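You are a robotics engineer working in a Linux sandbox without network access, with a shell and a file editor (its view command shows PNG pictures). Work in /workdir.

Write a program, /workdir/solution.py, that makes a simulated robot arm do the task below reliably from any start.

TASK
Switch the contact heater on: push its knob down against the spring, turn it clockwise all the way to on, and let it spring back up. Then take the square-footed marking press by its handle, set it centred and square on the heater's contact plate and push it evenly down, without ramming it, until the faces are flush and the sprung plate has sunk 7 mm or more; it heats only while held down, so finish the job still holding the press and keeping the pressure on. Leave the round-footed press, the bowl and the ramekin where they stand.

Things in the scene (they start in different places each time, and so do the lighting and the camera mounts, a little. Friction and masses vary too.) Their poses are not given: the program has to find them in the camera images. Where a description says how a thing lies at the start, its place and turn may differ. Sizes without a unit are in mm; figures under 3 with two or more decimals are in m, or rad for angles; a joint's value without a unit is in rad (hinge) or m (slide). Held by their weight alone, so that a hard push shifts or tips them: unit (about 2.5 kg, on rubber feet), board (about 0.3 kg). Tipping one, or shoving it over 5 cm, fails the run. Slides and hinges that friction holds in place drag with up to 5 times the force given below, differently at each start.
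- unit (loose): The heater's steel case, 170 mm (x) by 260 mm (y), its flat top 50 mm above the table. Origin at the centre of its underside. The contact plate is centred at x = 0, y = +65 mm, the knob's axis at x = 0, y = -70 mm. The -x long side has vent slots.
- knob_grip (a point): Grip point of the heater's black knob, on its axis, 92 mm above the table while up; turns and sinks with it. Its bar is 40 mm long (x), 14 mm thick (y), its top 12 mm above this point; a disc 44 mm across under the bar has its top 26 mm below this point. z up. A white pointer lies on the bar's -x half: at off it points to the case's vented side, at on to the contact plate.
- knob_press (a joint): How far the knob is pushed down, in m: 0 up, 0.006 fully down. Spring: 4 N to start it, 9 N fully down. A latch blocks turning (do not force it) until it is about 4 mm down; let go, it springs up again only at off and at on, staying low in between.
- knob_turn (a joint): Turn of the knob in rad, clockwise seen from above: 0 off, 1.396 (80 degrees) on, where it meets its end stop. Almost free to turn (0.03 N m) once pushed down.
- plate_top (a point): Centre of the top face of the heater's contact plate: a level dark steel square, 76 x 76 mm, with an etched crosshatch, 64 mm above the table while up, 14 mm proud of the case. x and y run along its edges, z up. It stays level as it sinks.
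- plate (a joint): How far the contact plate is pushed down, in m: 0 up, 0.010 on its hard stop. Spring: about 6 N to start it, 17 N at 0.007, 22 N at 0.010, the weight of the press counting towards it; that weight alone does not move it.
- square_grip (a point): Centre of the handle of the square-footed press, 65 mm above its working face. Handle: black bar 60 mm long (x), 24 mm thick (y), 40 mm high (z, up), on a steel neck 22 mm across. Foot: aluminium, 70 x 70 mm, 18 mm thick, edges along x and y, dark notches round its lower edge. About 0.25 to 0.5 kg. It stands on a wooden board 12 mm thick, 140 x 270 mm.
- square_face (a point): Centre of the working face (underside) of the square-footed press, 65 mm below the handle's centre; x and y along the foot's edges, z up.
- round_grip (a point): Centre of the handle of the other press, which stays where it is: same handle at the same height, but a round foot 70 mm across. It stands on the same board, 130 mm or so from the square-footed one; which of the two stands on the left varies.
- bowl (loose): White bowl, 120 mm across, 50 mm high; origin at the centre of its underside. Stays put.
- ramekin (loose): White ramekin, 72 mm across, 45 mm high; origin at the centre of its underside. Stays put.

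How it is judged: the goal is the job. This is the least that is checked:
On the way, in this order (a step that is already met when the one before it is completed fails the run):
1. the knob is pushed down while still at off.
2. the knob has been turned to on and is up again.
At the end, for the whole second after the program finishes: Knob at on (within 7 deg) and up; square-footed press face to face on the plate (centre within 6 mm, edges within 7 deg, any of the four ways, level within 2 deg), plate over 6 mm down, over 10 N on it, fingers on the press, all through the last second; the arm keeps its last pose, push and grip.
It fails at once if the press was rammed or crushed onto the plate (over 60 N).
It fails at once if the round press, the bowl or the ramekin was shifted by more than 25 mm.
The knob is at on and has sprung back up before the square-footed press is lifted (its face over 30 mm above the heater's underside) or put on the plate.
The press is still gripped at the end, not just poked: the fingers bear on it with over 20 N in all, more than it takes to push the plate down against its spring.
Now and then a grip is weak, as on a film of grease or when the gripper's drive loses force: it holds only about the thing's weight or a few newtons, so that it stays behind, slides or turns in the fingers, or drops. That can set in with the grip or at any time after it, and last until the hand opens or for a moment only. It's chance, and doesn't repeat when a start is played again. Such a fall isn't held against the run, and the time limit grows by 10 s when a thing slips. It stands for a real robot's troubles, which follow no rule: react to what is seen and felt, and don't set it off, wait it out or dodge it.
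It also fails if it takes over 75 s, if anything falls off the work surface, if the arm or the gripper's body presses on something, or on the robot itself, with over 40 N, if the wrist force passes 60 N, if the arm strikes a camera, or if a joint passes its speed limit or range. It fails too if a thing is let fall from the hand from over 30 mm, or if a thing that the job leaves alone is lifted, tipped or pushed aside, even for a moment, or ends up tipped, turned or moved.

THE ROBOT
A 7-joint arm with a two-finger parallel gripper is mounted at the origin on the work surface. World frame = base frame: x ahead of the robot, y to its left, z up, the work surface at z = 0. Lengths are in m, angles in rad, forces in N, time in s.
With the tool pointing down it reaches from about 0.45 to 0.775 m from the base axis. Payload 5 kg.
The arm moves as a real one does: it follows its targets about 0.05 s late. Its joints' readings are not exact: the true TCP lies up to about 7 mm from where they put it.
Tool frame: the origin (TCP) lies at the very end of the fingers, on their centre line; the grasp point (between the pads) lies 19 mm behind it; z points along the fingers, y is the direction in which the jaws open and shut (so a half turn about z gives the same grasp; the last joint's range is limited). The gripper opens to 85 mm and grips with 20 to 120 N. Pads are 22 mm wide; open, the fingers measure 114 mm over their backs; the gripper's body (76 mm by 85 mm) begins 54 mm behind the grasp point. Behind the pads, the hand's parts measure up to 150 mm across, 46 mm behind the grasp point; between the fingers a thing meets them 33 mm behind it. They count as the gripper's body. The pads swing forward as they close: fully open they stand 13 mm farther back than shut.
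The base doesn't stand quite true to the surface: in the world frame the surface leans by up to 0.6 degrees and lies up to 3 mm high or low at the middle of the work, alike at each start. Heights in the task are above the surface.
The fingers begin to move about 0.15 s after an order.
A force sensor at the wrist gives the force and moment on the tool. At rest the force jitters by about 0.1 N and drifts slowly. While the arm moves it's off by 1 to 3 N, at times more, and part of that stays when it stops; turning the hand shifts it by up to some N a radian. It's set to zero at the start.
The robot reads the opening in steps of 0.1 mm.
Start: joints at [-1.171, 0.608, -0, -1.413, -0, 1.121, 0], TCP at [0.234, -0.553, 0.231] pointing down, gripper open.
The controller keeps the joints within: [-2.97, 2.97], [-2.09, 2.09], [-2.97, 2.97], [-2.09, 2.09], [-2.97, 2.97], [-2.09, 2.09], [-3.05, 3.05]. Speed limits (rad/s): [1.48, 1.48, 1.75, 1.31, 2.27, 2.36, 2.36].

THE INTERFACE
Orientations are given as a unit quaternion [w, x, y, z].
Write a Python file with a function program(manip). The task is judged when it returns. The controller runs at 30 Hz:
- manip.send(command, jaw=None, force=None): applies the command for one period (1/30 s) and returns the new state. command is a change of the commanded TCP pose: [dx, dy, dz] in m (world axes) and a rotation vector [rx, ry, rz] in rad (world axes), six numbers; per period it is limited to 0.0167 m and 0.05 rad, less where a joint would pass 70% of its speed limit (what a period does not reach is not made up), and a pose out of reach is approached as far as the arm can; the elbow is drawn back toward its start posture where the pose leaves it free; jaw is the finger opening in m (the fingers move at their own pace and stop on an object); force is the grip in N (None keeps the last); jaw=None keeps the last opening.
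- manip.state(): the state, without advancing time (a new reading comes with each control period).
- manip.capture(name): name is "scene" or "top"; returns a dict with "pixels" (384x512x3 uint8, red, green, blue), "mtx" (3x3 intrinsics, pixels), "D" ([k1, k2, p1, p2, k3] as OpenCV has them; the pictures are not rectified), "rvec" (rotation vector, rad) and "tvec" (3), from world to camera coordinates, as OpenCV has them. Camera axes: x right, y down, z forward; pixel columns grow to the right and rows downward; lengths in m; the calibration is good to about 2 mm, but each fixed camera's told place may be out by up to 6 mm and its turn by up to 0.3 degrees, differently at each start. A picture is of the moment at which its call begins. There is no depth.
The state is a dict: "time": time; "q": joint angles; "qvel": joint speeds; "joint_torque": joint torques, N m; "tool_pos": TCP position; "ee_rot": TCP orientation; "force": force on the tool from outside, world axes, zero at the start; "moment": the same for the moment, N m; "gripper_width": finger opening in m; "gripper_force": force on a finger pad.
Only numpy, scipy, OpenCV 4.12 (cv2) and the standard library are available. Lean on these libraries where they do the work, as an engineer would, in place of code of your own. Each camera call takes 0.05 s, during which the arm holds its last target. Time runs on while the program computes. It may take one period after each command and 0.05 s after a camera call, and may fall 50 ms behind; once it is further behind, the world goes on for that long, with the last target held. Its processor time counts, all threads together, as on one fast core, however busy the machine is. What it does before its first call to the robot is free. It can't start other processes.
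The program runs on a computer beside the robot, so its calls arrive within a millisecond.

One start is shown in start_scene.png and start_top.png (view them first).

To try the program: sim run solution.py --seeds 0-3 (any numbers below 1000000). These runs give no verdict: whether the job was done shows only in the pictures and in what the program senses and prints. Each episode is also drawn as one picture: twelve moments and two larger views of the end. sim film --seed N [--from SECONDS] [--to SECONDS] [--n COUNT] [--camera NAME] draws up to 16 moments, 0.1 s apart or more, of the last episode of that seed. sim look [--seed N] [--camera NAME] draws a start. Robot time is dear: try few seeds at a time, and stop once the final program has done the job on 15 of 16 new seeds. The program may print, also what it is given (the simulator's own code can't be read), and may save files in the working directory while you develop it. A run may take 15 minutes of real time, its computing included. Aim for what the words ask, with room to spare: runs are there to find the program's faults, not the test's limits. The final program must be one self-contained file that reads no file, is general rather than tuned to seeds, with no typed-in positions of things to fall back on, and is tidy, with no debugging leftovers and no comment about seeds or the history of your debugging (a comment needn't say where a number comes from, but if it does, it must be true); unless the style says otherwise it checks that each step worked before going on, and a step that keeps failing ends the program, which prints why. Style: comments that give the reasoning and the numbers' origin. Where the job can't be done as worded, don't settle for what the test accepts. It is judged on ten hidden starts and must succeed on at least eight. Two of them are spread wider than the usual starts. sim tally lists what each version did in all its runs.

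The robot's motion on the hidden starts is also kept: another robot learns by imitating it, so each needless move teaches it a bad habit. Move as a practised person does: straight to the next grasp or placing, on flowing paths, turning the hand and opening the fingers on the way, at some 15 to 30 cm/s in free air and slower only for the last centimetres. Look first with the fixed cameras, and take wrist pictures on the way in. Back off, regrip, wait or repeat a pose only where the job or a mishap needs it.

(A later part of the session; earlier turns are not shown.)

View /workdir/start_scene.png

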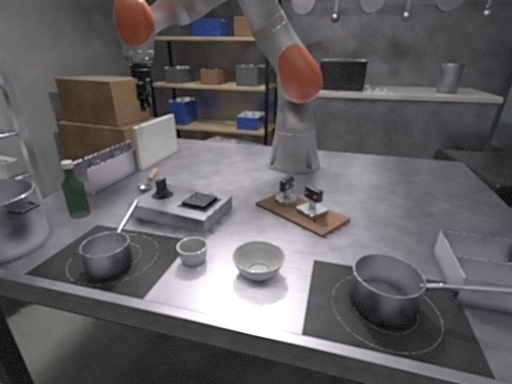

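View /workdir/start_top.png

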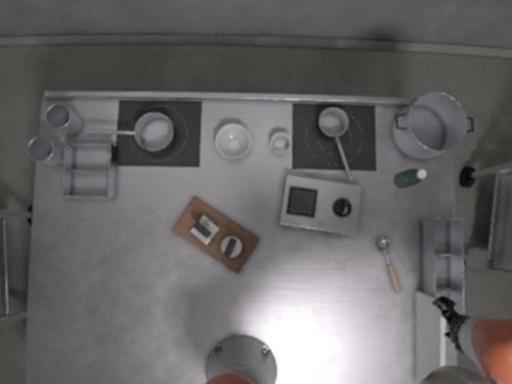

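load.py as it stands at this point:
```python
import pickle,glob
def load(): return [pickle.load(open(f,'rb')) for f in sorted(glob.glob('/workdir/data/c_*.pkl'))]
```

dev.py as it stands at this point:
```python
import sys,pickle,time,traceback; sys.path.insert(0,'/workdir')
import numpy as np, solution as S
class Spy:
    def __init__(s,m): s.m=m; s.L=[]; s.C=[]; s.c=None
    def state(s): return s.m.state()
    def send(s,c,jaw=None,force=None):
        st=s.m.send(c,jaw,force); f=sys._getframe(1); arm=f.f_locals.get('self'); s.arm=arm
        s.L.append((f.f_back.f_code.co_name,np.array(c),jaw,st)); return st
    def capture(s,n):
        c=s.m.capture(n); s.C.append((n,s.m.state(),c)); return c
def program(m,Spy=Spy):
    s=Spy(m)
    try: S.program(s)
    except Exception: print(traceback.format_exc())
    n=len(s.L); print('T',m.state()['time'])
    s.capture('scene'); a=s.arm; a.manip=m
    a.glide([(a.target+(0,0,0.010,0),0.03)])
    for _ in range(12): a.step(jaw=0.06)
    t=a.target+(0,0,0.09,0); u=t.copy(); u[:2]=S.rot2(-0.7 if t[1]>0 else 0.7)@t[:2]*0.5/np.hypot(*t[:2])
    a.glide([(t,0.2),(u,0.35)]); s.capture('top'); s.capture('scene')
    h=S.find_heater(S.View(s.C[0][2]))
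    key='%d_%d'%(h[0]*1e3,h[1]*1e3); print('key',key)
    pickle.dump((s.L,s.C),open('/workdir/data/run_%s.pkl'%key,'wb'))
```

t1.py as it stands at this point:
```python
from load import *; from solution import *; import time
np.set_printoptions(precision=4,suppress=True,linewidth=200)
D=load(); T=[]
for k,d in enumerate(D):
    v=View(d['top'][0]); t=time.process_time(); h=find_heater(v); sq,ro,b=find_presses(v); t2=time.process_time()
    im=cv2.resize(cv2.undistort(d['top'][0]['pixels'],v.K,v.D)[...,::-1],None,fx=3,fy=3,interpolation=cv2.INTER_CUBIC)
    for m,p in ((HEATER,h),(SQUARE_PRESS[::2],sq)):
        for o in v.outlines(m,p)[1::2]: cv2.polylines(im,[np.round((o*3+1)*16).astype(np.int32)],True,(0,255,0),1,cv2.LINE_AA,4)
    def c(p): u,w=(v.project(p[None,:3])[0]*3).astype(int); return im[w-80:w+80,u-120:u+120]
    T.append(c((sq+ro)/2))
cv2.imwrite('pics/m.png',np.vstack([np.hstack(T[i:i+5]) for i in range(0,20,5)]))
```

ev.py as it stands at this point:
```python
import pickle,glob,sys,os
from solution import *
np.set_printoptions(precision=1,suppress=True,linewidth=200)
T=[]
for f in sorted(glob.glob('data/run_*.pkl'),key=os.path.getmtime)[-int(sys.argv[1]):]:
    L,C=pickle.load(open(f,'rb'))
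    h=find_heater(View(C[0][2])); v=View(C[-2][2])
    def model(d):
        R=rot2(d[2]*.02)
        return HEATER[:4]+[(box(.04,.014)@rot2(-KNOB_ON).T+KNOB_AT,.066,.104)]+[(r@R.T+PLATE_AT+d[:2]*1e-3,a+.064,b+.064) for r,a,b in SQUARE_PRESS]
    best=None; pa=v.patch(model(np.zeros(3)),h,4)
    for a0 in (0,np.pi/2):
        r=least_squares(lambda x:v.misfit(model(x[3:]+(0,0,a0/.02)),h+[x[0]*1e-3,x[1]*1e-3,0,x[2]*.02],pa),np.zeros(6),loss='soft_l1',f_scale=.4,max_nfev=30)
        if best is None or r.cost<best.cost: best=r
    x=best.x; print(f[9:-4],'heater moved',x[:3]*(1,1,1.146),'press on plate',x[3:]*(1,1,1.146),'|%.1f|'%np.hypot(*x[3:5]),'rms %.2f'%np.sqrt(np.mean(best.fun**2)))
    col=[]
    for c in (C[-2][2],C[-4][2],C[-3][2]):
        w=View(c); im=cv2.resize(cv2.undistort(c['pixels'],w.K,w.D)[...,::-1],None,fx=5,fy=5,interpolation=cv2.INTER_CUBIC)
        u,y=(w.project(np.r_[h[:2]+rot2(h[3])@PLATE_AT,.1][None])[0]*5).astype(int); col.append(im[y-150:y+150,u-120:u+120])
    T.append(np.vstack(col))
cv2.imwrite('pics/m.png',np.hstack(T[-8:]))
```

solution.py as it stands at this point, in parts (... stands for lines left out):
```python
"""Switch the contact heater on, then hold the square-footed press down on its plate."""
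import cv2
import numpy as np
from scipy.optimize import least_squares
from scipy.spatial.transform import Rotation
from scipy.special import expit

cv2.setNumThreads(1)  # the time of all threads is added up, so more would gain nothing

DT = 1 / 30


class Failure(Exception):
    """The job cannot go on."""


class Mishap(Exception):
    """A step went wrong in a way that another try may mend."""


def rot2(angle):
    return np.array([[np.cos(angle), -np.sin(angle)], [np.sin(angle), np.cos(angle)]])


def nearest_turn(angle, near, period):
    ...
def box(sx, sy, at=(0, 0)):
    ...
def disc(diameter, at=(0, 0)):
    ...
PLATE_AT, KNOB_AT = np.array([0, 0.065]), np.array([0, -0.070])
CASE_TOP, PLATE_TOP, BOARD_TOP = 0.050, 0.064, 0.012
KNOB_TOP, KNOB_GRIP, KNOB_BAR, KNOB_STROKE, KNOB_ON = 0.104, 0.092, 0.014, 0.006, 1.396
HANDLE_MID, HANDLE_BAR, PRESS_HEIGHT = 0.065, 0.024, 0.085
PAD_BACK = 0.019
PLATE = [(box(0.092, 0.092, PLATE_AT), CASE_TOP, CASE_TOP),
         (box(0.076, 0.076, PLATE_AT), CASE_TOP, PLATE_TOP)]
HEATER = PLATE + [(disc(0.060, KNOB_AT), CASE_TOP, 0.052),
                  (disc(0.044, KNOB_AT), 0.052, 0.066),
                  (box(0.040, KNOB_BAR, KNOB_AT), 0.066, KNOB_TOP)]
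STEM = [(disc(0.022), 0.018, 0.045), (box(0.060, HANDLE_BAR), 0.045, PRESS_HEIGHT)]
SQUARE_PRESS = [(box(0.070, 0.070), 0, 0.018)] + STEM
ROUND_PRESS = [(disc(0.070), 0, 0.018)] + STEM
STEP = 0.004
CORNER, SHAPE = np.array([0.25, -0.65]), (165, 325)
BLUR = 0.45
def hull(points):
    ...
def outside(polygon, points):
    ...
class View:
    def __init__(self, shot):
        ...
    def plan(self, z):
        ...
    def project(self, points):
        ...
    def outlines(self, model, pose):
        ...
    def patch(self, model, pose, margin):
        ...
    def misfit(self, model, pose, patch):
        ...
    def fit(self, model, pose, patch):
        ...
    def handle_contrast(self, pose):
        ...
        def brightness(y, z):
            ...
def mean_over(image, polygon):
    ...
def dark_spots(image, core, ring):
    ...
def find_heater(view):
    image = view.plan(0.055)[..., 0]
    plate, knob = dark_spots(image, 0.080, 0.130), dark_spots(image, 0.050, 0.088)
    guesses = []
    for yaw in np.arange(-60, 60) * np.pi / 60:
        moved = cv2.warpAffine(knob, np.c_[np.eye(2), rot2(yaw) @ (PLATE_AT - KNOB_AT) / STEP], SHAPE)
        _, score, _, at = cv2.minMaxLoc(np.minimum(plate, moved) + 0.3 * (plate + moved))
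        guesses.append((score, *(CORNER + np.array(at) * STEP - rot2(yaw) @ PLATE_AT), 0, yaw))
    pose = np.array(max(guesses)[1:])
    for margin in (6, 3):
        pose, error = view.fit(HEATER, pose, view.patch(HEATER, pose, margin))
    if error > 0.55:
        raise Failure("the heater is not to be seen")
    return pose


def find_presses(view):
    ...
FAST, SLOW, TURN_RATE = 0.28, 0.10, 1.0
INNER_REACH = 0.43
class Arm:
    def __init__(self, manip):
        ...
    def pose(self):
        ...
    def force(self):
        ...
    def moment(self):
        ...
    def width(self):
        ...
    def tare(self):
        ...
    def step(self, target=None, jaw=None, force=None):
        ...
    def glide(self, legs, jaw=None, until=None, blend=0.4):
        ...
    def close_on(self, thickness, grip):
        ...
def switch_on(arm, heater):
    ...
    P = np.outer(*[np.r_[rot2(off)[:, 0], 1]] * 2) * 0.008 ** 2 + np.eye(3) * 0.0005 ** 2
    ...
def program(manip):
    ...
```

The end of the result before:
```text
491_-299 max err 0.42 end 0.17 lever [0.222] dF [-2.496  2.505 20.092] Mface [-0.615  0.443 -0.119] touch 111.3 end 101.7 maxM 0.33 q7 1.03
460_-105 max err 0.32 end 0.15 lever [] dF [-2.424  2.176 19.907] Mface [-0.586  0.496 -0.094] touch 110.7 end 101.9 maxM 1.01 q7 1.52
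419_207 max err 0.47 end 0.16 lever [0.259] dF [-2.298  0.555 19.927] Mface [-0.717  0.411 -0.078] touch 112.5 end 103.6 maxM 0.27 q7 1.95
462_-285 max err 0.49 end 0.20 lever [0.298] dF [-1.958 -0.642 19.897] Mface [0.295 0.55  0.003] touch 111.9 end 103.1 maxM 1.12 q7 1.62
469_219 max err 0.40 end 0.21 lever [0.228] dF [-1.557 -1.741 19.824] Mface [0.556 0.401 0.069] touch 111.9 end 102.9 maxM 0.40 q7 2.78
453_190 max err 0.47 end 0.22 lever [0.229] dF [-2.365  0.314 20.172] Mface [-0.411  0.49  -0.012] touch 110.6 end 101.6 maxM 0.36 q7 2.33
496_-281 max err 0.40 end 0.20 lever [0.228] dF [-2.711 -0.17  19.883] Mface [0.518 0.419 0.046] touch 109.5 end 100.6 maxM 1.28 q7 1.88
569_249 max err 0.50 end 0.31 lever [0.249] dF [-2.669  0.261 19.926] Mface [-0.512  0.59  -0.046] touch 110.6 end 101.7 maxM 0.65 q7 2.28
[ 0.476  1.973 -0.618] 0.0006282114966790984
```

```bash
cd /workdir; cp solution.py v1.py; cat > solution.py <<'E'
"""Switch the contact heater on, then hold the square-footed press down on its plate.

The top camera finds the heater and the presses. Camera and arm may disagree by over 10 mm and
the press must sit within 6 mm, so the error is removed in two ways that need no extra moves:
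turning the knob lets the hand feel where the knob's axis is, and just above the plate the scene
camera shows where the press hangs in the fingers.

Units are m, rad, N and s. A pose is (x, y, z, yaw), with the hand pointing down and its x axis
along the bar that it grips.
"""
import cv2
import numpy as np
from scipy.optimize import least_squares
from scipy.spatial.transform import Rotation
from scipy.special import expit

cv2.setNumThreads(1)  # the time of all threads is added up, so more of them gain nothing


class Failure(Exception):
    """The job cannot go on."""


class Mishap(Exception):
    """A step went wrong in a way that another try may mend."""


class Dropped(Mishap):
    """The press is no longer between the fingers."""


# ---------------------------------------------------------------------------------- geometry

def rot2(angle):
    return np.array([[np.cos(angle), -np.sin(angle)], [np.sin(angle), np.cos(angle)]])


def unit(vector):
    return vector / np.linalg.norm(vector)


def nearest_turn(angle, near, period):
    return angle + period * np.round((near - angle) / period)


def place(points, pose):
    """World x, y of points given in the frame of a thing at `pose`."""
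    return points @ rot2(pose[3]).T + pose[:2]


def at_height(pose, z):
    return np.r_[pose[:2], z, pose[3]]


def box(size_x, size_y, at=(0, 0)):
    return np.array([[1, 1], [-1, 1], [-1, -1], [1, -1]]) * (size_x / 2, size_y / 2) + at


def disc(diameter, at=(0, 0)):
    """A 16-gon, enlarged by 1.3 % to have the circle's area."""
    angles = np.arange(16) * np.pi / 8
    return np.c_[np.cos(angles), np.sin(angles)] * diameter / 2 * 1.013 + at


def hull(points):
    return points[cv2.convexHull(points.astype(np.float32), returnPoints=False)[:, 0]]


def outside(polygon, points):
    """How far each point is outside a convex anticlockwise polygon (negative: inside)."""
    edges = np.roll(polygon, -1, 0) - polygon
    normals = np.c_[edges[:, 1], -edges[:, 0]] / (np.hypot(*edges.T)[:, None] + 1e-12)
    return (normals @ points.T - (normals * polygon).sum(1)[:, None]).max(0)


# Sizes from the task description.
PLATE_AT, KNOB_AT = np.array([0, 0.065]), np.array([0, -0.070])
CASE, CASE_TOP, PLATE_TOP, BOARD_TOP = box(0.170, 0.260), 0.050, 0.064, 0.012
KNOB_GRIP, KNOB_TOP, KNOB_BAR, KNOB_STROKE, KNOB_ON = 0.092, 0.104, 0.014, 0.006, 1.396
FOOT_TOP, PRESS_TOP, HANDLE_BAR = 0.018, 0.085, 0.024
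PAD_BACK = 0.019                        # grasp point behind the TCP
HANG = 0.065 - PAD_BACK                 # working face below the TCP, gripped at mid-handle
PLATE_PRELOAD, PLATE_RATE = 6, 1600     # the plate's spring: 6 N when up, 22 N at 10 mm

# A model is a list of upright prisms (outline, bottom, top), each hiding those before it.
# The dark frame round the plate (92 mm) and the knob's skirt (60 mm) were measured in pictures.
PLATE = [(box(0.092, 0.092, PLATE_AT), CASE_TOP, CASE_TOP),
         (box(0.076, 0.076, PLATE_AT), CASE_TOP, PLATE_TOP)]
HEATER = PLATE + [(disc(0.060, KNOB_AT), CASE_TOP, 0.052),
                  (disc(0.044, KNOB_AT), 0.052, 0.066),
                  (box(0.040, KNOB_BAR, KNOB_AT), 0.066, KNOB_TOP)]
STEM = [(disc(0.022), FOOT_TOP, 0.045), (box(0.060, HANDLE_BAR), 0.045, PRESS_TOP)]
SQUARE_PRESS = [(box(0.070, 0.070), 0, FOOT_TOP)] + STEM
ROUND_PRESS = [(disc(0.070), 0, FOOT_TOP)] + STEM
FINGERS = [(box(0.030, 0.044), 0.044, 0.140)]   # generously, what they hide of a held press


# ------------------------------------------------------------------------------------ vision

# Searches run on a plan of all the table that the arm can reach, in cells of about one pixel.
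CELL, PLAN_CORNER, PLAN_SIZE = 0.004, np.array([0.20, -0.70]), (175, 350)
EDGE_BLUR = 0.45    # px, scale of the logistic step that stands for a slightly soft edge


class View:
    """A camera's picture, and the means of fitting models to it well within a pixel."""

    def __init__(self, manip, camera, frames=1):
        shots = [manip.capture(camera) for _ in range(frames)]
        # In logarithms a change of lighting is a mere offset. Channel 0 is brightness; channel 1
        # is warmth (red over blue), which tells wood from metal even in shadow and is scaled to
        # a like contrast. The 5 keeps noise in black pixels from blowing up.
        rgb = np.mean([shot["pixels"] for shot in shots], axis=0, dtype=np.float32) + 5
        self.image = np.dstack([np.log(rgb.mean(2)), 4 * np.log(rgb[..., 0] / rgb[..., 2])])
        self.K, self.D, self.rvec, self.t = (np.array(shots[0][key], float)
                                             for key in ("mtx", "D", "rvec", "tvec"))
        self.R = cv2.Rodrigues(self.rvec)[0]
        self.eye = -self.R.T @ self.t

    def plan(self, z):
        """The picture resampled onto the plan's cells at height z."""
        cell_to_ray = np.c_[self.R[:, :2] * CELL, self.R @ np.r_[PLAN_CORNER, z] + self.t]
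        maps = cv2.initUndistortRectifyMap(self.K, self.D, np.linalg.inv(cell_to_ray), np.eye(3),
                                           PLAN_SIZE, cv2.CV_32FC1)
        return cv2.remap(self.image, *maps, cv2.INTER_LINEAR, borderMode=cv2.BORDER_REPLICATE)

    def project(self, xy, z):
        """Pixels free of lens distortion, in which straight edges stay straight."""
        rays = (np.c_[xy, np.full(len(xy), z)] @ self.R.T + self.t) @ self.K.T
        return rays[:, :2] / rays[:, 2:]

    def outlines(self, model, pose):
        """The model's evenly shaded regions, as convex polygons in painting order."""
        regions = []
        for ring, bottom, top in model:
            xy = place(ring, pose)
            low, high = self.project(xy, pose[2] + bottom), self.project(xy, pose[2] + top)
            if top > bottom:
                regions.append(hull(np.r_[low, high]))
            if top > bottom and len(ring) == 4:     # a box's second visible side is lit otherwise
                normals = (xy + np.roll(xy, -1, 0)) / 2 - xy.mean(0)
                for side in np.flatnonzero((normals * (self.eye[:2] - xy)).sum(1) > 0)[1:]:
                    ends = [side, (side + 1) % 4]
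                    regions.append(hull(np.r_[low[ends], high[ends]]))
            regions.append(hull(high))
        return regions

    def patch(self, model, pose, margin, channels=2):
        """Places and values of the pixels within `margin` px of the model."""
        regions = self.outlines(model, pose)
        corners = np.concatenate(regions)
        rays = np.c_[corners, np.ones(len(corners))] @ np.linalg.inv(self.K).T
        raw = cv2.projectPoints(rays, np.zeros(3), np.zeros(3), self.K, self.D)[0][:, 0]
        low = np.maximum(raw.min(0) - margin - 1, 0).astype(int)
        high = np.minimum(raw.max(0) + margin + 2, self.image.shape[1::-1]).astype(int)
        uv = np.mgrid[low[0]:high[0], low[1]:high[1]].reshape(2, -1).T
        points = cv2.undistortPoints(uv[:, None].astype(float), self.K, self.D, P=self.K)[:, 0]
        near = np.min([outside(region, points) for region in regions], axis=0) < margin
        return points[near], self.image[uv[near, 1], uv[near, 0], :channels]

    @staticmethod
    def misfit(regions, patch):
        """What the painted regions leave unexplained, as a share of the patch's contrast.

        Each region takes the shade that suits it best, on a background that may slope, so that
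        nothing is assumed about the lighting.
        """
        points, values = patch
        free, layers = np.ones(len(points)), []
        for region in regions[::-1]:
            cover = expit(-outside(region, points) / EDGE_BLUR)
            layers.append(free * cover)
            free = free * (1 - cover)
        slope = (points - points.mean(0)).T / 20
        basis = np.array(layers + [free, free * slope[0], free * slope[1]])
        values = values - values.mean(0)
        # The small ridge settles the shade of regions that are wholly hidden.
        shades = np.linalg.solve(basis @ basis.T + 0.05 * np.eye(len(basis)), basis @ values)
        return (basis.T @ shades - values).ravel() / np.sqrt(values.var(0).mean())

    def fit(self, model, pose, patch, turn=True):
        """The best pose near `pose`, at its height, and the rms misfit there."""
        steps = np.array([[0.001, 0, 0, 0], [0, 0.001, 0, 0], [0, 0, 0, 0.02]])[:3 if turn else 2]
        shift, error = robust_fit(lambda v: self.misfit(self.outlines(model, pose + v @ steps), patch),
                                  np.zeros(len(steps)))
        return pose + shift @ steps, error

    def handle_contrast(self, pose):
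        """How much darker a press's handle is than the foot on either side of it."""
        def brightness(across, z):
            xy = place(np.c_[np.linspace(-0.024, 0.024, 9), np.full(9, across)], pose)
            uv = cv2.projectPoints(np.c_[xy, np.full(9, pose[2] + z)], self.rvec, self.t, self.K, self.D)[0]
            return cv2.remap(self.image, uv.astype(np.float32), None, cv2.INTER_LINEAR)[..., 0].mean()
        return (np.mean([brightness(y, FOOT_TOP) for y in (-0.027, 0.027)])
                - np.mean([brightness(y, PRESS_TOP) for y in (-0.006, 0, 0.006)]))


def robust_fit(residuals, start):
    """Least squares that gives less weight to glints and shadows; returns solution and rms."""
    best = least_squares(residuals, start, loss="soft_l1", f_scale=0.4, ftol=3e-4, max_nfev=15)
    return best.x, np.sqrt(np.mean(best.fun ** 2))


def mean_over(plan, polygon):
    """At each cell, the mean of the plan over the polygon laid about that cell."""
    reach = int(np.abs(polygon).max() / CELL) + 2
    kernel = np.zeros((2 * reach + 1,) * 2, np.uint8)
    corners = np.round((polygon / CELL + reach) * 16).astype(np.int32)
    cv2.fillConvexPoly(kernel, corners, 255, cv2.LINE_AA, shift=4)
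    return cv2.filter2D(plan, -1, kernel / kernel.sum())


def peaks(score, count):
    """The highest cells of a map, at least 50 mm apart, as (cell, world x y)."""
    score = score.copy()
    for _ in range(count):
        cell = cv2.minMaxLoc(score)[3]
        cv2.circle(score, cell, int(0.050 / CELL), float(score.min()), -1)
        yield cell, PLAN_CORNER + np.array(cell) * CELL


def find_heater(top):
    """Pose of the heater: a big and a small dark spot, 135 mm apart, each ringed by steel."""
    plan = top.plan(0.055)[..., 0]

    def dark_spots(core, ring):
        around = [mean_over(plan, disc(0.012, rot2(a)[:, 0] * ring / 2)) for a in np.arange(8) * np.pi / 4]
        return np.sort(around, axis=0)[1] - mean_over(plan, disc(core))  # one of 8 may be in shadow

    plate, knob = dark_spots(0.080, 0.130), dark_spots(0.050, 0.088)
    guesses = []
    for yaw in np.radians(np.arange(-180, 180, 3)):
        moved = cv2.warpAffine(knob, np.c_[np.eye(2), rot2(yaw) @ (PLATE_AT - KNOB_AT) / CELL], PLAN_SIZE)
        _, score, _, cell = cv2.minMaxLoc(np.minimum(plate, moved) + 0.3 * (plate + moved))
        guesses.append((score, *(PLAN_CORNER + np.array(cell) * CELL - rot2(yaw) @ PLATE_AT), 0, yaw))
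    pose = np.array(max(guesses)[1:])
    for margin in (6, 3):
        pose, error = top.fit(HEATER, pose, top.patch(HEATER, pose, margin))
    if error > 0.6:     # true fits leave about 0.3
        raise Failure("the heater is not to be seen")
    return pose


def fit_square_press(top, guess):
    """Refine a square press's pose. Its foot fits just as well a quarter turn on, so try both."""
    patch = top.patch(SQUARE_PRESS, guess, 4)
    fits = [top.fit(SQUARE_PRESS, guess + (0, 0, 0, turn), patch) for turn in (0, np.pi / 2)]
    return min(fits, key=lambda fit: np.log(fit[1]) - 0.4 * top.handle_contrast(fit[0]))


def find_presses(top):
    """Poses of the square and the round press (two grey holes in the wood), and the board's outline."""
    warmth = cv2.blur(top.plan(0.025)[..., 1], (3, 3))
    warmth -= np.median(warmth)
    # Bare wood fills about 3 % of the plan, so this percentile is the warmth of the board.
    wood = (warmth > 0.4 * np.percentile(warmth, 98.5)).astype(np.uint8)
    blobs = cv2.findContours(wood, cv2.RETR_EXTERNAL, cv2.CHAIN_APPROX_SIMPLE)[0]
    if not blobs:
        raise Failure("the board is not to be seen")
    board = cv2.convexHull(max(blobs, key=cv2.contourArea))
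    holes = cv2.fillConvexPoly(np.zeros_like(wood), board, 1) & (1 - wood)
    depth = cv2.GaussianBlur(cv2.distanceTransform(holes, cv2.DIST_L2, 5), (0, 0), 2)
    fits = []
    for _, xy in peaks(depth, 2):
        turns = [np.r_[xy, BOARD_TOP, yaw] for yaw in np.radians(np.arange(0, 180, 15))]
        patch = top.patch(ROUND_PRESS, turns[0], 6)
        guess = min(turns, key=lambda pose: np.sum(top.misfit(top.outlines(SQUARE_PRESS, pose), patch) ** 2))
        as_square, square_error = top.fit(SQUARE_PRESS, guess, patch)
        as_round, round_error = top.fit(ROUND_PRESS, max(turns, key=top.handle_contrast), patch)
        fits.append((square_error / round_error, as_square, as_round))
    (ratio, square, _), (_, _, other) = sorted(fits, key=lambda fit: fit[0])
    if ratio > 1:
        raise Failure("neither thing on the board looks like the square-footed press")
    return fit_square_press(top, square)[0], other, hull(PLAN_CORNER + board[:, 0] * CELL)


class Bench:
    """Where the things are, as the top camera has it, and how that maps to the arm's readings."""

    # Touching the knob showed the true TCP about this much farther from the base than it reads.
    OVERREACH = 0.0065

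    def __init__(self, manip):
        self.manip = manip
        self.first_top = View(manip, "top", frames=2)
        scene = View(manip, "scene", frames=2)
        self.heater = find_heater(self.first_top)
        self.press, self.round_press, self.board = find_presses(self.first_top)
        self.first_press = self.press
        self.knob = np.r_[place(KNOB_AT, self.heater), 0, self.heater[3]]
        self.plate = np.r_[place(PLATE_AT, self.heater), PLATE_TOP, self.heater[3]]
        self.offset = np.zeros(2)       # the rest of the error, known once the knob is turned

        # The scene camera has its own error, which cancels when it is compared only with itself.
        # It sees the plate best now, before the hand and the press cast shadows on it.
        self.heater_in_scene = self.heater
        for margin in (8, 3):
            patch = scene.patch(HEATER, self.heater_in_scene, margin, channels=1)
            self.heater_in_scene, _ = scene.fit(HEATER, self.heater_in_scene, patch, turn=False)
        # That camera measures well only across its line of sight.
        self.sideways = rot2(np.pi / 2) @ unit(self.plate[:2] - scene.eye[:2])

    def for_arm(self, pose):
        """The arm's reading that puts the TCP at a pose seen by the top camera."""
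        return pose + np.r_[self.offset - self.OVERREACH * unit(pose[:2]), 0, 0]

    def support(self, xy):
        """Height of what a press would stand on at xy."""
        for outline, z in ((place(PLATE[1][0], self.heater), PLATE_TOP),
                           (place(CASE, self.heater), CASE_TOP), (self.board, BOARD_TOP)):
            if outside(outline, xy[None])[0] < 0:
                return z
        return 0.0

    def find_fallen_press(self, near):
        """Look for the square press round the place where it fell, whatever it now stands on."""
        top = View(self.manip, "top", frames=2)
        yaws = np.radians(np.arange(0, 180, 10))

        def dark_bars(view):
            plan = view.plan(self.support(near) + 0.070)[..., 0]
            bars = []
            for yaw in yaws:
                bar, left, right = (mean_over(plan, box(0.050, width, (0, y)) @ rot2(yaw).T)
                                    for width, y in ((0.018, 0), (0.010, 0.026), (0.010, -0.026)))
                bars.append((left + right + np.minimum(left, right)) / 3 - bar)
            return np.array(bars)

        # Dark bars that were there from the start are other things, bar the press's own place.
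        cells = PLAN_CORNER + np.dstack(np.meshgrid(*map(np.arange, PLAN_SIZE))) * CELL
        elsewhere = np.linalg.norm(cells - self.first_press[:2], axis=2) > 0.060
        bars = dark_bars(top) - np.maximum(dark_bars(self.first_top), 0) * elsewhere
        score = bars.max(0) * (np.linalg.norm(cells - near, axis=2) < 0.18)
        found = []
        for (column, row), xy in peaks(score, 4):
            pose = np.r_[xy, self.support(xy), yaws[bars[:, row, column].argmax()]]
            pose, _ = top.fit(SQUARE_PRESS, pose, top.patch(SQUARE_PRESS, pose, 5))
            pose, error = fit_square_press(top, at_height(pose, self.support(pose[:2])))
            clear = min(np.linalg.norm(pose[:2] - thing[:2]) for thing in (self.round_press, self.knob))
            if clear > 0.050 and error < 0.65 and top.handle_contrast(pose) > 0.25:
                found.append((error - score[row, column], *pose))
        if not found:
            raise Failure("the press fell and is not to be seen standing upright")
        self.press = np.array(min(found)[1:])

    def press_off_centre(self, yaw, gap):
        """How far, along its handle, a press `gap` above the plate is from the plate's centre.

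        Across the handle the jaws have centred it already.
        """
        scene = View(self.manip, "scene")
        along = rot2(yaw)[:, 0]
        centred = np.r_[place(PLATE_AT, self.heater_in_scene), PLATE_TOP + gap, yaw]
        backdrop = scene.outlines(PLATE, self.heater_in_scene)
        steps = np.array([[*self.sideways, 0, 0], [0, 0, 1, 0]]) * 0.001

        def surroundings(pose, margin):
            points, values = scene.patch(SQUARE_PRESS, pose, margin, channels=1)
            seen = outside(scene.outlines(FINGERS, centred)[0], points) > 0
            return points[seen], values[seen]

        def residuals(mm):      # sideways and up; the arm knows the height to some 3 mm
            regions = backdrop + scene.outlines(SQUARE_PRESS, centred + mm @ steps)
            return np.r_[scene.misfit(regions, patch), mm[1] / 3]

        patch = surroundings(centred, 7)
        shift = min((np.array([mm, 0.0]) for mm in range(-18, 19, 4)), key=lambda mm: np.sum(residuals(mm) ** 2))
        patch = surroundings(centred + shift @ steps, 4)
        shift, error = robust_fit(residuals, shift)
        if error > 0.65:    # true fits leave about 0.4
            print("The scene camera cannot make out the press; going by touch alone.")
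            return 0.0
        return shift[0] * 0.001 / (along @ self.sideways)


# ------------------------------------------------------------------------------------ motion

DT = 1 / 30
FAST, LIFT, SLOW = 0.28, 0.20, 0.10     # m/s: in free air, straight up, the last centimetres
TURN_RATE = 1.0         # rad/s; with the base's share, within 70 % of the last joint's limit
WRIST_RANGE = 2.85      # the last joint stops at 3.05
INNER_REACH = 0.43      # nearer the base than some 0.40 the elbow is at its limit
CLEARANCE = 0.025       # over things passed on the way; heights are uncertain by up to 10 mm
BUMP = 8                # N; more than the sensor is ever off by in motion


def hand_yaw(yaw, near, xy, then_turning=0.0):
    """Of the grasps half a turn apart, the one nearest `near` that the last joint allows."""
    bearing = np.arctan2(xy[1], xy[0])      # pointing down, the last joint is at bearing - yaw
    options = nearest_turn(yaw, near, np.pi) + np.pi * np.array([0, -1, 1])
    allowed = [y for y in options if max(abs(bearing - y), abs(bearing - y - then_turning)) < WRIST_RANGE]
    return min(allowed, key=lambda y: abs(y - near))


class Arm:
    """Absolute targets, smooth paths and tared forces on top of the incremental interface."""

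    def __init__(self, manip):
        self.manip = manip
        self.state = manip.state()
        self.target = np.zeros(4)
        self.target = self.pose
        self.lean = np.zeros(2)     # small tilt of the hand about world x and y
        self.tare()

    @property
    def pose(self):
        x_axis = Rotation.from_quat(self.state["ee_rot"], scalar_first=True).apply([1, 0, 0])
        yaw = nearest_turn(np.arctan2(x_axis[1], x_axis[0]), self.target[3], 2 * np.pi)
        return np.r_[self.state["tool_pos"], yaw]

    @property
    def force(self):
        return self.state["force"] - self.zero["force"]

    @property
    def moment(self):
        return self.state["moment"] - self.zero["moment"]

    @property
    def width(self):
        return self.state["gripper_width"]

    @property
    def grip(self):
        return self.state["gripper_force"]

    def tare(self):
        self.zero = self.state

    def step(self, target=None, lean=None, jaw=None, grip=None):
        """Send one period's command."""
        def orientation():
            return Rotation.from_rotvec([*self.lean, 0]) * Rotation.from_rotvec([0, 0, self.target[3]])

        position, before = self.target[:3], orientation()
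        self.target = self.target if target is None else np.array(target, float)
        self.lean = self.lean if lean is None else lean
        turn = (orientation() * before.inv()).as_rotvec()
        self.state = self.manip.send([*(self.target[:3] - position), *turn], jaw, grip)

    def glide(self, legs, jaw=None, until=None, blend=0.5):
        """Flow through (pose, speed) legs, ending upright; True if `until` cut the move short.

        Averaging the straight legs over `blend` seconds rounds their corners and eases the
        start and the stop.
        """
        poses = np.array([self.target] + [pose for pose, _ in legs])
        changes = np.diff(poses, axis=0)
        durations = np.maximum(np.linalg.norm(changes[:, :3], axis=1) / [speed for _, speed in legs],
                               np.abs(changes[:, 3]) / TURN_RATE)
        times = np.r_[0, np.cumsum(durations + 1e-6)]
        window = np.hanning(int(blend / DT) + 2)[1:-1]
        ticks = np.arange(2 - len(window), times[-1] / DT + len(window)) * DT
        path = np.array([np.interp(ticks, times, column) for column in poses.T])
        radius = np.hypot(*path[:2])
        path[:2] *= np.maximum(1, min(INNER_REACH, radius[0], radius[-1]) / radius)
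        path = np.transpose([np.convolve(row, window / window.sum(), "valid") for row in path])

        sent = np.array([self.target] * 3)
        for target, lean in zip(path, np.linspace(self.lean, 0, len(path))):
            self.step(target, lean, jaw)
            if until and until():
                return True
            # The arm was measured to trail its targets by 1.27 periods, to within 0.5 mm.
            # Anything beyond that was cut off by the controller's limits and must be sent again.
            sent = np.r_[sent[1:], [target]]
            lost = self.pose - (0.27 * sent[0] + 0.73 * sent[1])
            if np.linalg.norm(lost[:3]) > 0.0008 or abs(lost[3]) > 0.005:
                sent += 0.4 * lost
                self.target = sent[-1].copy()
        return False

    def reach(self, goal, travel_z, jaw, care=1.0):
        """Go over to `goal` at `travel_z` or above and come down on it with the fingers open."""
        legs = [(at_height(goal, travel_z), FAST), (goal, SLOW / care)]
        if self.target[2] < travel_z and np.linalg.norm(goal[:2] - self.target[:2]) > 0.005:
            legs.insert(0, (at_height(self.target, travel_z), LIFT))
        self.tare()
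        if self.glide(legs, jaw, until=lambda: self.force[2] > BUMP):
            self.glide([(at_height(self.target, travel_z), LIFT)], blend=0.2)
            raise Mishap("the fingers bumped into something")

    def close_on(self, thickness, grip):
        """Grip a bar, moving the hand to its middle rather than shoving the bar to the hand's."""
        across = rot2(self.target[3])[:, 1]
        side, jaw = 0, self.width
        for tick in range(75):
            jaw = max(jaw - 0.036 * DT, 0)      # slowly enough to touch with under 10 N
            self.step(jaw=jaw, grip=grip)
            if tick < 3:                        # the arm has settled, the fingers are yet to move
                self.tare()
            elif abs(self.force[:2] @ across) > 0.8:    # well clear of the 0.1 N of jitter
                side = np.sign(self.force[:2] @ across)
            if side or self.width < thickness + 0.001:
                break
        # If one finger touched first, all of the remaining gap is on the other side.
        start, shift = self.target, side * across * max(self.width - thickness, 0) / 2
        for share in (0.25, 0.5, 0.75, 0.9, 1):
            self.step(start + np.r_[share * shift, 0, 0], jaw=0)
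        for _ in range(15):     # yield to what side force is left (the grip gives some 10 N/mm)
            self.step(self.target + np.r_[across * (self.force[:2] @ across) * 3e-5, 0, 0])
            if self.grip > 0.8 * grip:
                break
        if abs(self.width - thickness) > 0.003:
            raise Mishap(f"the fingers closed to {self.width * 1000:.0f} mm, not {thickness * 1000:.0f}")
        if self.grip < 0.6 * grip:
            raise Mishap("the grip is weak")

    def let_go(self, jaw):
        """Open the fingers, and wait only until they are off the thing."""
        free = min(self.width + 0.005, jaw - 0.002)
        for _ in range(20):
            self.step(jaw=jaw)
            if self.width > free:
                break


# ---------------------------------------------------------------------------------- the knob

KNOB_JAW = 0.050        # 18 mm to spare on each side, as the arm is not yet tied to the camera
KNOB_FORCE = 30         # N of grip: ample for a 9 N spring


def push_knob(arm):
    """Push the knob to the end of its stroke, easing off as the force nears the spring's 9 N."""
    start = arm.target[2]
    while arm.force[2] < 12:
        # Should the bar slide in the fingers, their tips meet the disc within 20 mm.
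        if start - arm.target[2] > KNOB_STROKE + 0.020:
            raise Mishap("the knob does not push back")
        arm.step(arm.target - (0, 0, np.clip((13 - arm.force[2]) * 6e-5, 0, 0.0005), 0))


def turn_knob(arm, on_yaw):
    """Turn the pushed knob to its end stop; returns the x, y of its axis as the arm reads it.

    The hand holds the bar an unknown distance from the axis, and some 10 N sideways slides the
    heater. So a Kalman filter learns (axis x, axis y, that distance) from where the hand would
    be free of side force, and the hand circles the axis as estimated.
    """
    estimate = np.r_[arm.pose[:2], 0]
    along_bar = np.r_[rot2(arm.target[3])[:, 0], 1]
    spread = np.outer(along_bar, along_bar) * 0.008 ** 2 + np.eye(3) * 0.0005 ** 2
    rate = drag = 0.0
    while True:
        pose = arm.pose
        relaxed = pose[:2] + arm.force[:2] * 5e-5   # half the grip's give, to be safely stable
        seen = np.c_[np.eye(2), -rot2(pose[3])[:, 0]]
        spread += np.diag([1, 1, 0]) * 0.00004 ** 2     # the heater may creep
        gain = spread @ seen.T @ np.linalg.inv(seen @ spread @ seen.T + np.eye(2) * 0.00015 ** 2)
        estimate += gain @ (relaxed - seen @ estimate)
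        spread -= gain @ seen @ spread

        # Start gently while the filter knows little, and brake so as to meet the stop softly.
        to_go = arm.target[3] - on_yaw
        rate = min(rate + 1.5 * DT, TURN_RATE, 0.2 + np.sqrt(4 * max(to_go - 0.01, 0)))
        yaw = arm.target[3] - rate * DT
        z = arm.target[2] - np.clip((14 - arm.force[2]) * 6e-6, -0.0002, 0.0002)    # keep it down
        arm.step([*(estimate[:2] - estimate[2] * rot2(yaw)[:, 0]), z, yaw])

        torque = arm.moment[2]      # friction takes 0.15 N m at the most
        if arm.width > KNOB_BAR + 0.002 or arm.grip < 0.3 * KNOB_FORCE:
            raise Mishap("the knob is slipping in the fingers")
        if to_go > 0.1:
            drag += 0.2 * (torque - drag)
            if torque > 0.6:
                raise Mishap("the knob is blocked")
        elif torque > drag + 0.15:
            return estimate[:2]
        elif to_go < -0.15:
            raise Mishap("the knob's end stop was not felt")


def switch_on(arm, bench):
    """Push, turn and release the knob, and learn from it the offset between camera and arm."""
    # The pads cover the bar, with the fingertips some 10 mm clear of the disc under it.
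    grasp = at_height(bench.for_arm(bench.knob), KNOB_GRIP - PAD_BACK + 0.004)
    off_yaw = grasp[3] = hand_yaw(grasp[3], arm.target[3], grasp, then_turning=-KNOB_ON)
    on_yaw = off_yaw - KNOB_ON
    for _ in range(4):
        try:
            if arm.target[2] > KNOB_TOP:
                arm.reach(grasp, KNOB_TOP + 0.030, KNOB_JAW)
            arm.close_on(KNOB_BAR, KNOB_FORCE)
            push_knob(arm)
            start_yaw = arm.target[3]
            axis = turn_knob(arm, on_yaw)
            # A short turn tells little about where the axis lies along the bar.
            known = np.eye(2) if start_yaw - on_yaw > 0.5 else np.outer(*[rot2(on_yaw)[:, 1]] * 2)
            bench.offset += known @ (axis - bench.for_arm(bench.knob)[:2])
            # Ride up with the knob. Its spring still pushes with 4 N near the top, whereas a
            # knob that is latched low pulls on the fingers.
            arm.glide([(arm.target + (0, 0, KNOB_STROKE - 0.001, 0.006), 0.03)], blend=0.2)
            if arm.force[2] < 1.5:
                raise Mishap("the knob did not spring up")
            arm.let_go(PRESS_JAW)
            return
        except Mishap as mishap:
            print(f"Knob: {mishap}; taking hold again.")
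            if arm.target[2] < KNOB_TOP:
                # A bar that lags behind the 22 mm pads pries them apart by about 22 mm a radian.
                lag = np.clip((arm.width - KNOB_BAR) / 0.022, 0, 0.5)
                arm.let_go(0.034)
                grasp = np.r_[arm.target[:2], grasp[2], np.clip(arm.target[3] + lag, on_yaw + 0.05, off_yaw)]
                arm.glide([(grasp, SLOW)], blend=0.2)
    raise Failure("the knob could not be turned to on")


# --------------------------------------------------------------------------------- the press

PRESS_JAW = 0.046       # 11 mm to spare on each side
PRESS_FORCE = 60        # N of grip: friction must carry the 20 N push with plenty in hand
HOVER = 0.012           # face above the plate for the look that centres it
PUSH = 20               # N; sinks the plate 8.7 mm, between the 7 asked for and the stop at 10
FACE_LEVER = np.array([0, 0, -0.28])    # wrist sensor to working face, from moment over force


def take_press(arm, bench, careful):
    """Grip the square press by its handle; after a fall its place is less sure, hence `careful`."""
    grasp = bench.for_arm(bench.press) + (0, 0, HANG, 0)
    grasp[3] = hand_yaw(grasp[3], arm.target[3], grasp)
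    travel_z = max(KNOB_TOP, bench.press[2] + PRESS_TOP) + CLEARANCE
    if careful:
        arm.reach(grasp, travel_z, PRESS_JAW + 0.014, care=2)
    else:
        arm.reach(grasp, travel_z, PRESS_JAW)
    for last_try in (False, True):
        try:
            return arm.close_on(HANDLE_BAR, PRESS_FORCE)
        except Mishap as mishap:
            if last_try or arm.width < HANDLE_BAR - 0.003:
                raise Dropped(str(mishap)) from None
            print(f"Press: {mishap}; taking hold again.")
            arm.let_go(0.036)


def check_held(arm):
    if arm.width < HANDLE_BAR - 0.005:
        raise Dropped("the press slipped out of the fingers")


def over_plate(arm, bench):
    """Hand pose that hangs the press just above the plate.

    Of the four ways to set it square, take one with the handle across the scene camera's line
    of sight: along the handle is where the press's place in the fingers is uncertain.
    """
    pose = bench.for_arm(bench.plate) + (0, 0, HANG + HOVER, 0)
    across_sight = nearest_turn(pose[3], np.arctan2(bench.sideways[1], bench.sideways[0]), np.pi / 2)
    pose[3] = hand_yaw(across_sight, arm.target[3], pose)
    return pose


def carry(arm, bench):
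    """Take the press to just above the plate, no higher than the things on the way demand."""
    goal = over_plate(arm, bench)
    route = np.linspace(arm.target[:2], goal[:2], 40)
    tops = [PLATE_TOP]
    for thing, top in ((bench.knob, KNOB_TOP), (bench.round_press, BOARD_TOP + PRESS_TOP)):
        # Half the foot's diagonal (50 mm), the thing's radius (35 mm) and a margin.
        if np.linalg.norm(route - thing[:2], axis=1).min() < 0.105:
            tops.append(top)
    travel_z = max(tops) + CLEARANCE + HANG
    legs = [(at_height(arm.target, travel_z), LIFT), (at_height(goal, travel_z), FAST), (goal, SLOW)]

    def trouble():
        check_held(arm)
        on_the_way = arm.target[2] > goal[2] - HOVER
        return on_the_way and (arm.force[2] > BUMP / 2 or np.linalg.norm(arm.force[:2]) > 1.5 * BUMP)

    # A press that has slid down in the fingers hangs low and meets things early.
    if arm.glide(legs, until=trouble):
        if np.linalg.norm(arm.target[:2] - goal[:2]) < 0.015:
            raise Mishap("the press hangs low in the fingers")
        higher = travel_z + 0.035       # the pads leave the handle after sliding 39 mm
        arm.glide([(at_height(arm.target, higher), LIFT), (at_height(goal, higher), FAST),
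                   (at_height(goal, higher - 0.010), SLOW)], until=lambda: check_held(arm))
        if arm.glide([(goal, SLOW / 2)], until=trouble):
            raise Mishap("the press hangs low in the fingers")


def centre(arm, bench):
    """The x, y for the hand at which the hovering press is centred on the plate."""
    along = rot2(arm.target[3])[:, 0]
    for _ in range(3):
        off = bench.press_off_centre(arm.target[3], HOVER)
        if abs(off) < 0.006:
            # The look is good to about 1.3 mm and the touch to 2.5 mm, so believe 80 % of it.
            return arm.target[:2] - 0.8 * off * along
        arm.glide([(arm.target - np.r_[off * along, 0, 0], SLOW)], blend=0.2)
        check_held(arm)
    raise Mishap("the press cannot be centred as it hangs")


def push_down(arm, xy):
    """Set the press on the plate at xy, level it on the way down and see that it stays down."""
    arm.step()
    arm.tare()      # from here on the force is the plate's whole load, the press's weight included
    start = arm.target
    # The sideways correction is done within the first half of the gap, clear of the plate.
    for share in 0.5 - 0.5 * np.cos(np.linspace(0, np.pi, 9)[1:]):
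        arm.step([*(start[:2] + share * (xy - start[:2])), arm.target[2] - 0.00075, start[3]])
        if arm.force[2] > 2.5:
            raise Mishap("the press hangs low in the fingers")
    while arm.force[2] < 2.5 and arm.target[2] > start[2] - HOVER - 0.006:
        arm.step(arm.target - (0, 0, 0.0008, 0))
    touch_z = arm.pose[2]

    tipping, steady = np.zeros(2), 0
    for _ in range(150):
        check_held(arm)
        load = arm.force[2]
        if load < PLATE_PRELOAD + PLATE_RATE * (touch_z - arm.pose[2]) - 7 or arm.grip < PRESS_FORCE / 2:
            raise Mishap("the press is slipping in the fingers")
        # The moment about the face's centre, over the load, is how far out the plate bears on
        # the face: 35 mm on an edge, less once the faces are flush. Give way to it by leaning
        # about that centre.
        about_face = arm.moment - np.cross(FACE_LEVER, arm.force)
        tipping += 0.5 * (about_face[:2] / max(load, PLATE_PRELOAD) - tipping)
        lean = 0.05 * (tipping - np.clip(tipping, -0.006, 0.006))
        if np.linalg.norm(arm.lean) > np.radians(3.5):
            raise Mishap("the press has turned in the fingers")
        sink = np.clip((PUSH + 1 - load) * 8e-5, -0.0002, 0.0006) * (abs(PUSH - load) > 0.7)
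        swing = np.cross([*lean, 0], [0, 0, HANG])
        arm.step(arm.target + np.r_[swing[:2], -sink, 0], arm.lean + lean)
        steady = steady + 1 if load > PUSH - 2 and np.abs(tipping).max() < 0.018 else 0
        if steady * DT >= 0.5:
            return
    raise Mishap("the press does not sit flush")


def regrip_on_plate(arm, bench):
    """Let the press settle flat on the plate, grip it afresh and lift it to hover again."""
    hover = over_plate(arm, bench)
    for _ in range(30):     # take the push off first, or the plate's spring would throw the press
        if arm.force[2] > PLATE_PRELOAD + 1:
            arm.step(arm.target + (0, 0, 0.0006, 0))
    arm.glide([(at_height(arm.target, hover[2] - HOVER), SLOW / 3)], until=lambda: arm.force[2] > 1, blend=0.1)
    arm.let_go(0.040)
    grasp = at_height(arm.target, hover[2] - HOVER)
    arm.glide([(grasp, SLOW)], blend=0.3)
    along = rot2(grasp[3])[:, 0]
    shift = bench.press_off_centre(grasp[3], 0) + (hover[:2] - grasp[:2]) @ along
    if abs(shift) > 0.004:
        arm.glide([(grasp + np.r_[shift * along, 0, 0], SLOW)], blend=0.2)
    arm.close_on(HANDLE_BAR, PRESS_FORCE)
    arm.glide([(at_height(arm.target, hover[2]), SLOW), (hover, SLOW)], blend=0.25)
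    check_held(arm)
    if arm.force[2] > -1.2:     # half the weight of the lightest press
        raise Mishap("the press stayed behind")


def look_for_press(arm, bench):
    """Swing the arm aside, away from under the top camera's view of the spot, and find the press."""
    spot = arm.target[:2]
    arm.let_go(PRESS_JAW + 0.014)
    up = at_height(arm.target, max(arm.target[2], 0.18))    # above a press standing on the plate
    aside = np.r_[rot2(-0.65 * np.sign(spot[1])) @ unit(spot) * 0.48, up[2:]]
    aside[3] -= 0.65 * np.sign(spot[1])     # the wrist keeps its angle
    arm.glide([(up, LIFT), (aside, FAST)])
    bench.find_fallen_press(spot)


def press_plate(arm, bench):
    """Fetch the press and hold it down on the plate, mending what slips on the way."""
    in_hand = False
    for attempt in range(5):
        try:
            if in_hand:
                regrip_on_plate(arm, bench)
            else:
                take_press(arm, bench, careful=attempt > 0)
                in_hand = True
                carry(arm, bench)
            return push_down(arm, centre(arm, bench))
        except Mishap as mishap:
            print(f"Press: {mishap}; trying again.")
            if in_hand and arm.width > HANDLE_BAR - 0.005:
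                continue
            # The pads leave the handle 39 mm above the grasp: if they did so not much higher,
            # the press never got going and stands where it stood.
            moved = arm.pose[:3] - bench.for_arm(bench.press)[:3] - (0, 0, HANG)
            if in_hand and moved[2] < 0.065 and np.linalg.norm(moved[:2]) < 0.015:
                arm.let_go(PRESS_JAW + 0.014)
            else:
                look_for_press(arm, bench)
            in_hand = False
    raise Failure("the press could not be held down on the plate")


def program(manip):
    try:
        bench = Bench(manip)
        arm = Arm(manip)
        switch_on(arm, bench)
        press_plate(arm, bench)
        print(f"Done: holding the press down with {arm.force[2]:.0f} N.")
    except Failure as failure:
        print(f"Stopped: {failure}.")
E
cat > dev.py <<'E'
import sys,pickle,time,traceback; sys.path.insert(0,'/workdir')
import numpy as np, solution as S
np.set_printoptions(precision=1,suppress=True)
class Spy:
    def __init__(s,m): s.m=m; s.L=[]; s.C=[]; s.c=None
    def state(s): return s.m.state()
    def fault(s,names,c,jaw,force): return c,jaw,force
    def send(s,c,jaw=None,force=None):
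        f=sys._getframe(1); s.arm=f.f_locals.get('self'); names=[]
        while f and f.f_code.co_name!='program': f=f.f_back; names.append(f.f_code.co_name)
        c,jaw,force=s.fault(names,c,jaw,force)
        st=s.m.send(c,jaw,force)
        s.L.append((names[0],np.array(c),jaw,st)); return st
    def capture(s,n):
        c=s.m.capture(n); s.C.append((n,s.m.state(),c)); return c
def program(m,Spy=Spy):
    s=Spy(m); B=[]
    if not hasattr(S,'o'): S.o=(S.Bench.press_off_centre,S.Bench.__init__,S.Bench.find_fallen_press)
    def poc(b,*a): r=S.o[0](b,*a); print('t %.1f look %.1f'%(m.state()['time'],r*1e3)); return r
    def ini(b,*a): B.append(b); S.o[1](b,*a)
    def ff(b,*a): S.o[2](b,*a); print('t %.1f fallen at'%m.state()['time'],b.press*1e3)
    S.Bench.press_off_centre,S.Bench.__init__,S.Bench.find_fallen_press=poc,ini,ff
    try: S.program(s)
    except Exception: print(traceback.format_exc())
    a=s.arm; b=B[0]; key='%d_%d'%(b.heater[0]*1e3,b.heater[1]*1e3)
    print('key',key,'T %.1f'%m.state()['time'],'offset',b.offset*1e3,'lean',np.degrees(a.lean),'F',a.force,'cop',(a.moment-np.cross(S.FACE_LEVER,a.force))[:2]/a.force[2]*1e3,'z %.1f'%(a.pose[2]*1e3))
    s.capture('scene'); a.manip=m
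    while a.force[2]>5.5 and m.state()['time']<70: a.step(a.target+(0,0,.0008,0))
    for _ in range(10): a.step(jaw=0.06)
    t=a.target+(0,0,0.09,0); u=t.copy(); u[:2]=S.rot2(-0.7 if t[1]>0 else 0.7)@t[:2]*0.5/np.hypot(*t[:2])
    a.glide([(t,0.25),(u,0.4)],blend=.3); s.capture('top'); s.capture('scene')
    pickle.dump((s.L,s.C),open('/workdir/data/run_%s.pkl'%key,'wb'))
E
cat >> load.py <<'E'
class Fake:
    def __init__(s,*c): s.c=list(c)
    def capture(s,n): return s.c.pop(0)
def V(*c):
    import solution; return solution.View(Fake(*c),'',len(c))
E
python3 - <<'E'
s=open('ev.py').read()
s=s.replace('from solution import *','from solution import *\nfrom load import V as View').replace("v.misfit(model(x[3:]+(0,0,a0/.02)),h+[x[0]*1e-3,x[1]*1e-3,0,x[2]*.02],pa)","v.misfit(v.outlines(model(x[3:]+(0,0,a0/.02)),h+[x[0]*1e-3,x[1]*1e-3,0,x[2]*.02]),pa)").replace("w.project(np.r_[h[:2]+rot2(h[3])@PLATE_AT,.1][None])","w.project(place(PLATE_AT,h)[None],.1)").replace("(C[-2][2],C[-4][2],C[-3][2])","(C[-2][2],C[-3][2])")
s=s.replace("'rms %.2f'","'vs first',x[3:5]+rot2(-h[3])@x[:2]+(-x[2]*.02*65,0),'rms %.2f'")
open('ev.py','w').write(s)
E
cat > t1.py <<'E'
from load import *; from solution import *; import time
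np.set_printoptions(precision=3,suppress=True,linewidth=200)
for k,d in enumerate(load()):
    t=time.process_time(); b=Bench(Fake(*d['top'][:2],*d['scene'][:2])); print(k,b.heater,b.press,(b.heater_in_scene-b.heater)[:2]*1e3,'%.2f'%(time.process_time()-t))
E
OMP_NUM_THREADS=1 python3 t1.py; sim run dev.py --seeds 0-2;  OMP_NUM_THREADS=1 python3 ev.py 3
```

```text
0 [ 0.59  -0.179  0.     0.27 ] [0.503 0.186 0.012 1.649] [18.318 -3.58 ] 1.10
1 [ 0.469  0.22   0.    -0.29 ] [ 0.663 -0.146  0.012  0.051] [-19.142  -1.946] 1.10
2 [ 0.491 -0.299  0.     0.046] [ 0.527  0.071  0.012 -0.122] [ 5.799 10.431] 0.92
3 [ 0.453  0.19   0.    -0.246] [ 0.479 -0.168  0.012  1.239] [0.429 2.581] 0.85
4 [ 0.461 -0.106  0.    -0.131] [0.456 0.137 0.012 2.551] [-0.945 -2.625] 0.95
5 [ 0.57   0.249  0.    -0.253] [ 0.532 -0.067  0.012  2.81 ] [-4.933  2.259] 0.90
6 [ 0.496 -0.281  0.    -0.166] [0.437 0.105 0.012 1.46 ] [-1.368  4.176] 0.96
7 [ 0.462 -0.285  0.     0.292] [0.63  0.158 0.012 1.759] [4.823 2.752] 0.99
8 [0.42  0.208 0.    0.175] [ 0.599 -0.171  0.012  2.96 ] [15.035  2.117] 1.07
9 [ 0.484 -0.253  0.     0.165] [0.455 0.202 0.012 0.399] [-4.107  4.788] 1.02
10 [ 0.535  0.202  0.    -0.219] [ 0.518 -0.098  0.012  0.156] [1.867 4.609] 0.86
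11 [ 0.484  0.302  0.    -0.279] [ 0.44  -0.04   0.012  0.147] [ 7.202 -2.096] 0.83
12 [ 0.537 -0.182  0.    -0.144] [0.508 0.071 0.012 2.38 ] [-2.961  3.356] 0.92
13 [ 0.468 -0.297  0.    -0.206] [0.414 0.214 0.012 2.152] [12.59   7.821] 0.96
14 [ 0.523  0.211  0.    -0.277] [ 0.492 -0.286  0.012  2.479] [ 6.682 -3.415] 0.86
15 [ 0.569 -0.128  0.     0.209] [0.632 0.105 0.012 1.851] [ 6.601 -0.136] 0.87
16 [ 0.631 -0.27   0.    -0.09 ] [0.495 0.02  0.012 0.11 ] [18.346 18.597] 1.21
17 [ 0.572  0.196  0.    -0.082] [ 0.451 -0.218  0.012  0.633] [13.097 -6.037] 1.06
18 [ 0.589 -0.197  0.    -0.257] [0.434 0.199 0.012 0.64 ] [12.137  4.943] 1.01
19 [ 0.527 -0.181  0.    -0.264] [0.421 0.377 0.012 0.191] [-5.493 -1.17 ] 1.17
seed 0: ran (21.26 s, 0.36 s of it while the program computed)
  peaks (forces smoothed over 0.04 s; joint_speed as a share of its limit): {'wrist_N': 22.71, 'joint_speed': 0.53}
  printed:
    t 15.9 look 4.0
    Done: holding the press down with 20 N.
    key 469_219 T 17.5 offset [-5.1 -2.4] lean [0.7 0.6] F [-2.7 -0.7 19.6] cop [ 0.9 -5.9] z 103.1
seed 1: ran (19.12 s, 0.35 s of it while the program computed)
  peaks (forces smoothed over 0.04 s; joint_speed as a share of its limit): {'wrist_N': 18.77, 'joint_speed': 0.49}
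  printed:
    t 13.8 look -1.8
    Done: holding the press down with 20 N.
    key 589_-178 T 15.3 offset [  3.9 -11.1] lean [0.4 0.4] F [-4.   1.  19.6] cop [ 2.1 -5.1] z 101.3
seed 2: ran (20.11 s, 0.34 s of it while the program computed)
  peaks (forces smoothed over 0.04 s; joint_speed as a share of its limit): {'wrist_N': 22.51, 'joint_speed': 0.54}
  printed:
    t 14.8 look 3.5
    Done: holding the press down with 20 N.
    key 452_190 T 16.4 offset [-5.2 -1.9] lean [-0.4  0.4] F [-3.7 -2.  19.8] cop [ 3.7 -4.3] z 101.8
seed 0 drawn, picture: /workdir/pics/film_32_0.png
seed 1 drawn, picture: /workdir/pics/film_32_1.png
seed 2 drawn, picture: /workdir/pics/film_32_2.png
3 run
589_-178 heater moved [ 0.2 -0.6 -0.2] press on plate [-1.6  1.3  0.6] |2.1| vs first [-1.3  0.7] rms 0.28
452_190 heater moved [-0.  -1.8  0.3] press on plate [-0.4  4.1  0.6] |4.1| vs first [-0.3  2.3] rms 0.35
469_219 heater moved [ 0.4 -1.3 -0.4] press on plate [-2.9  2.3  2.1] |3.7| vs first [-1.7  1.1] rms 0.41
```

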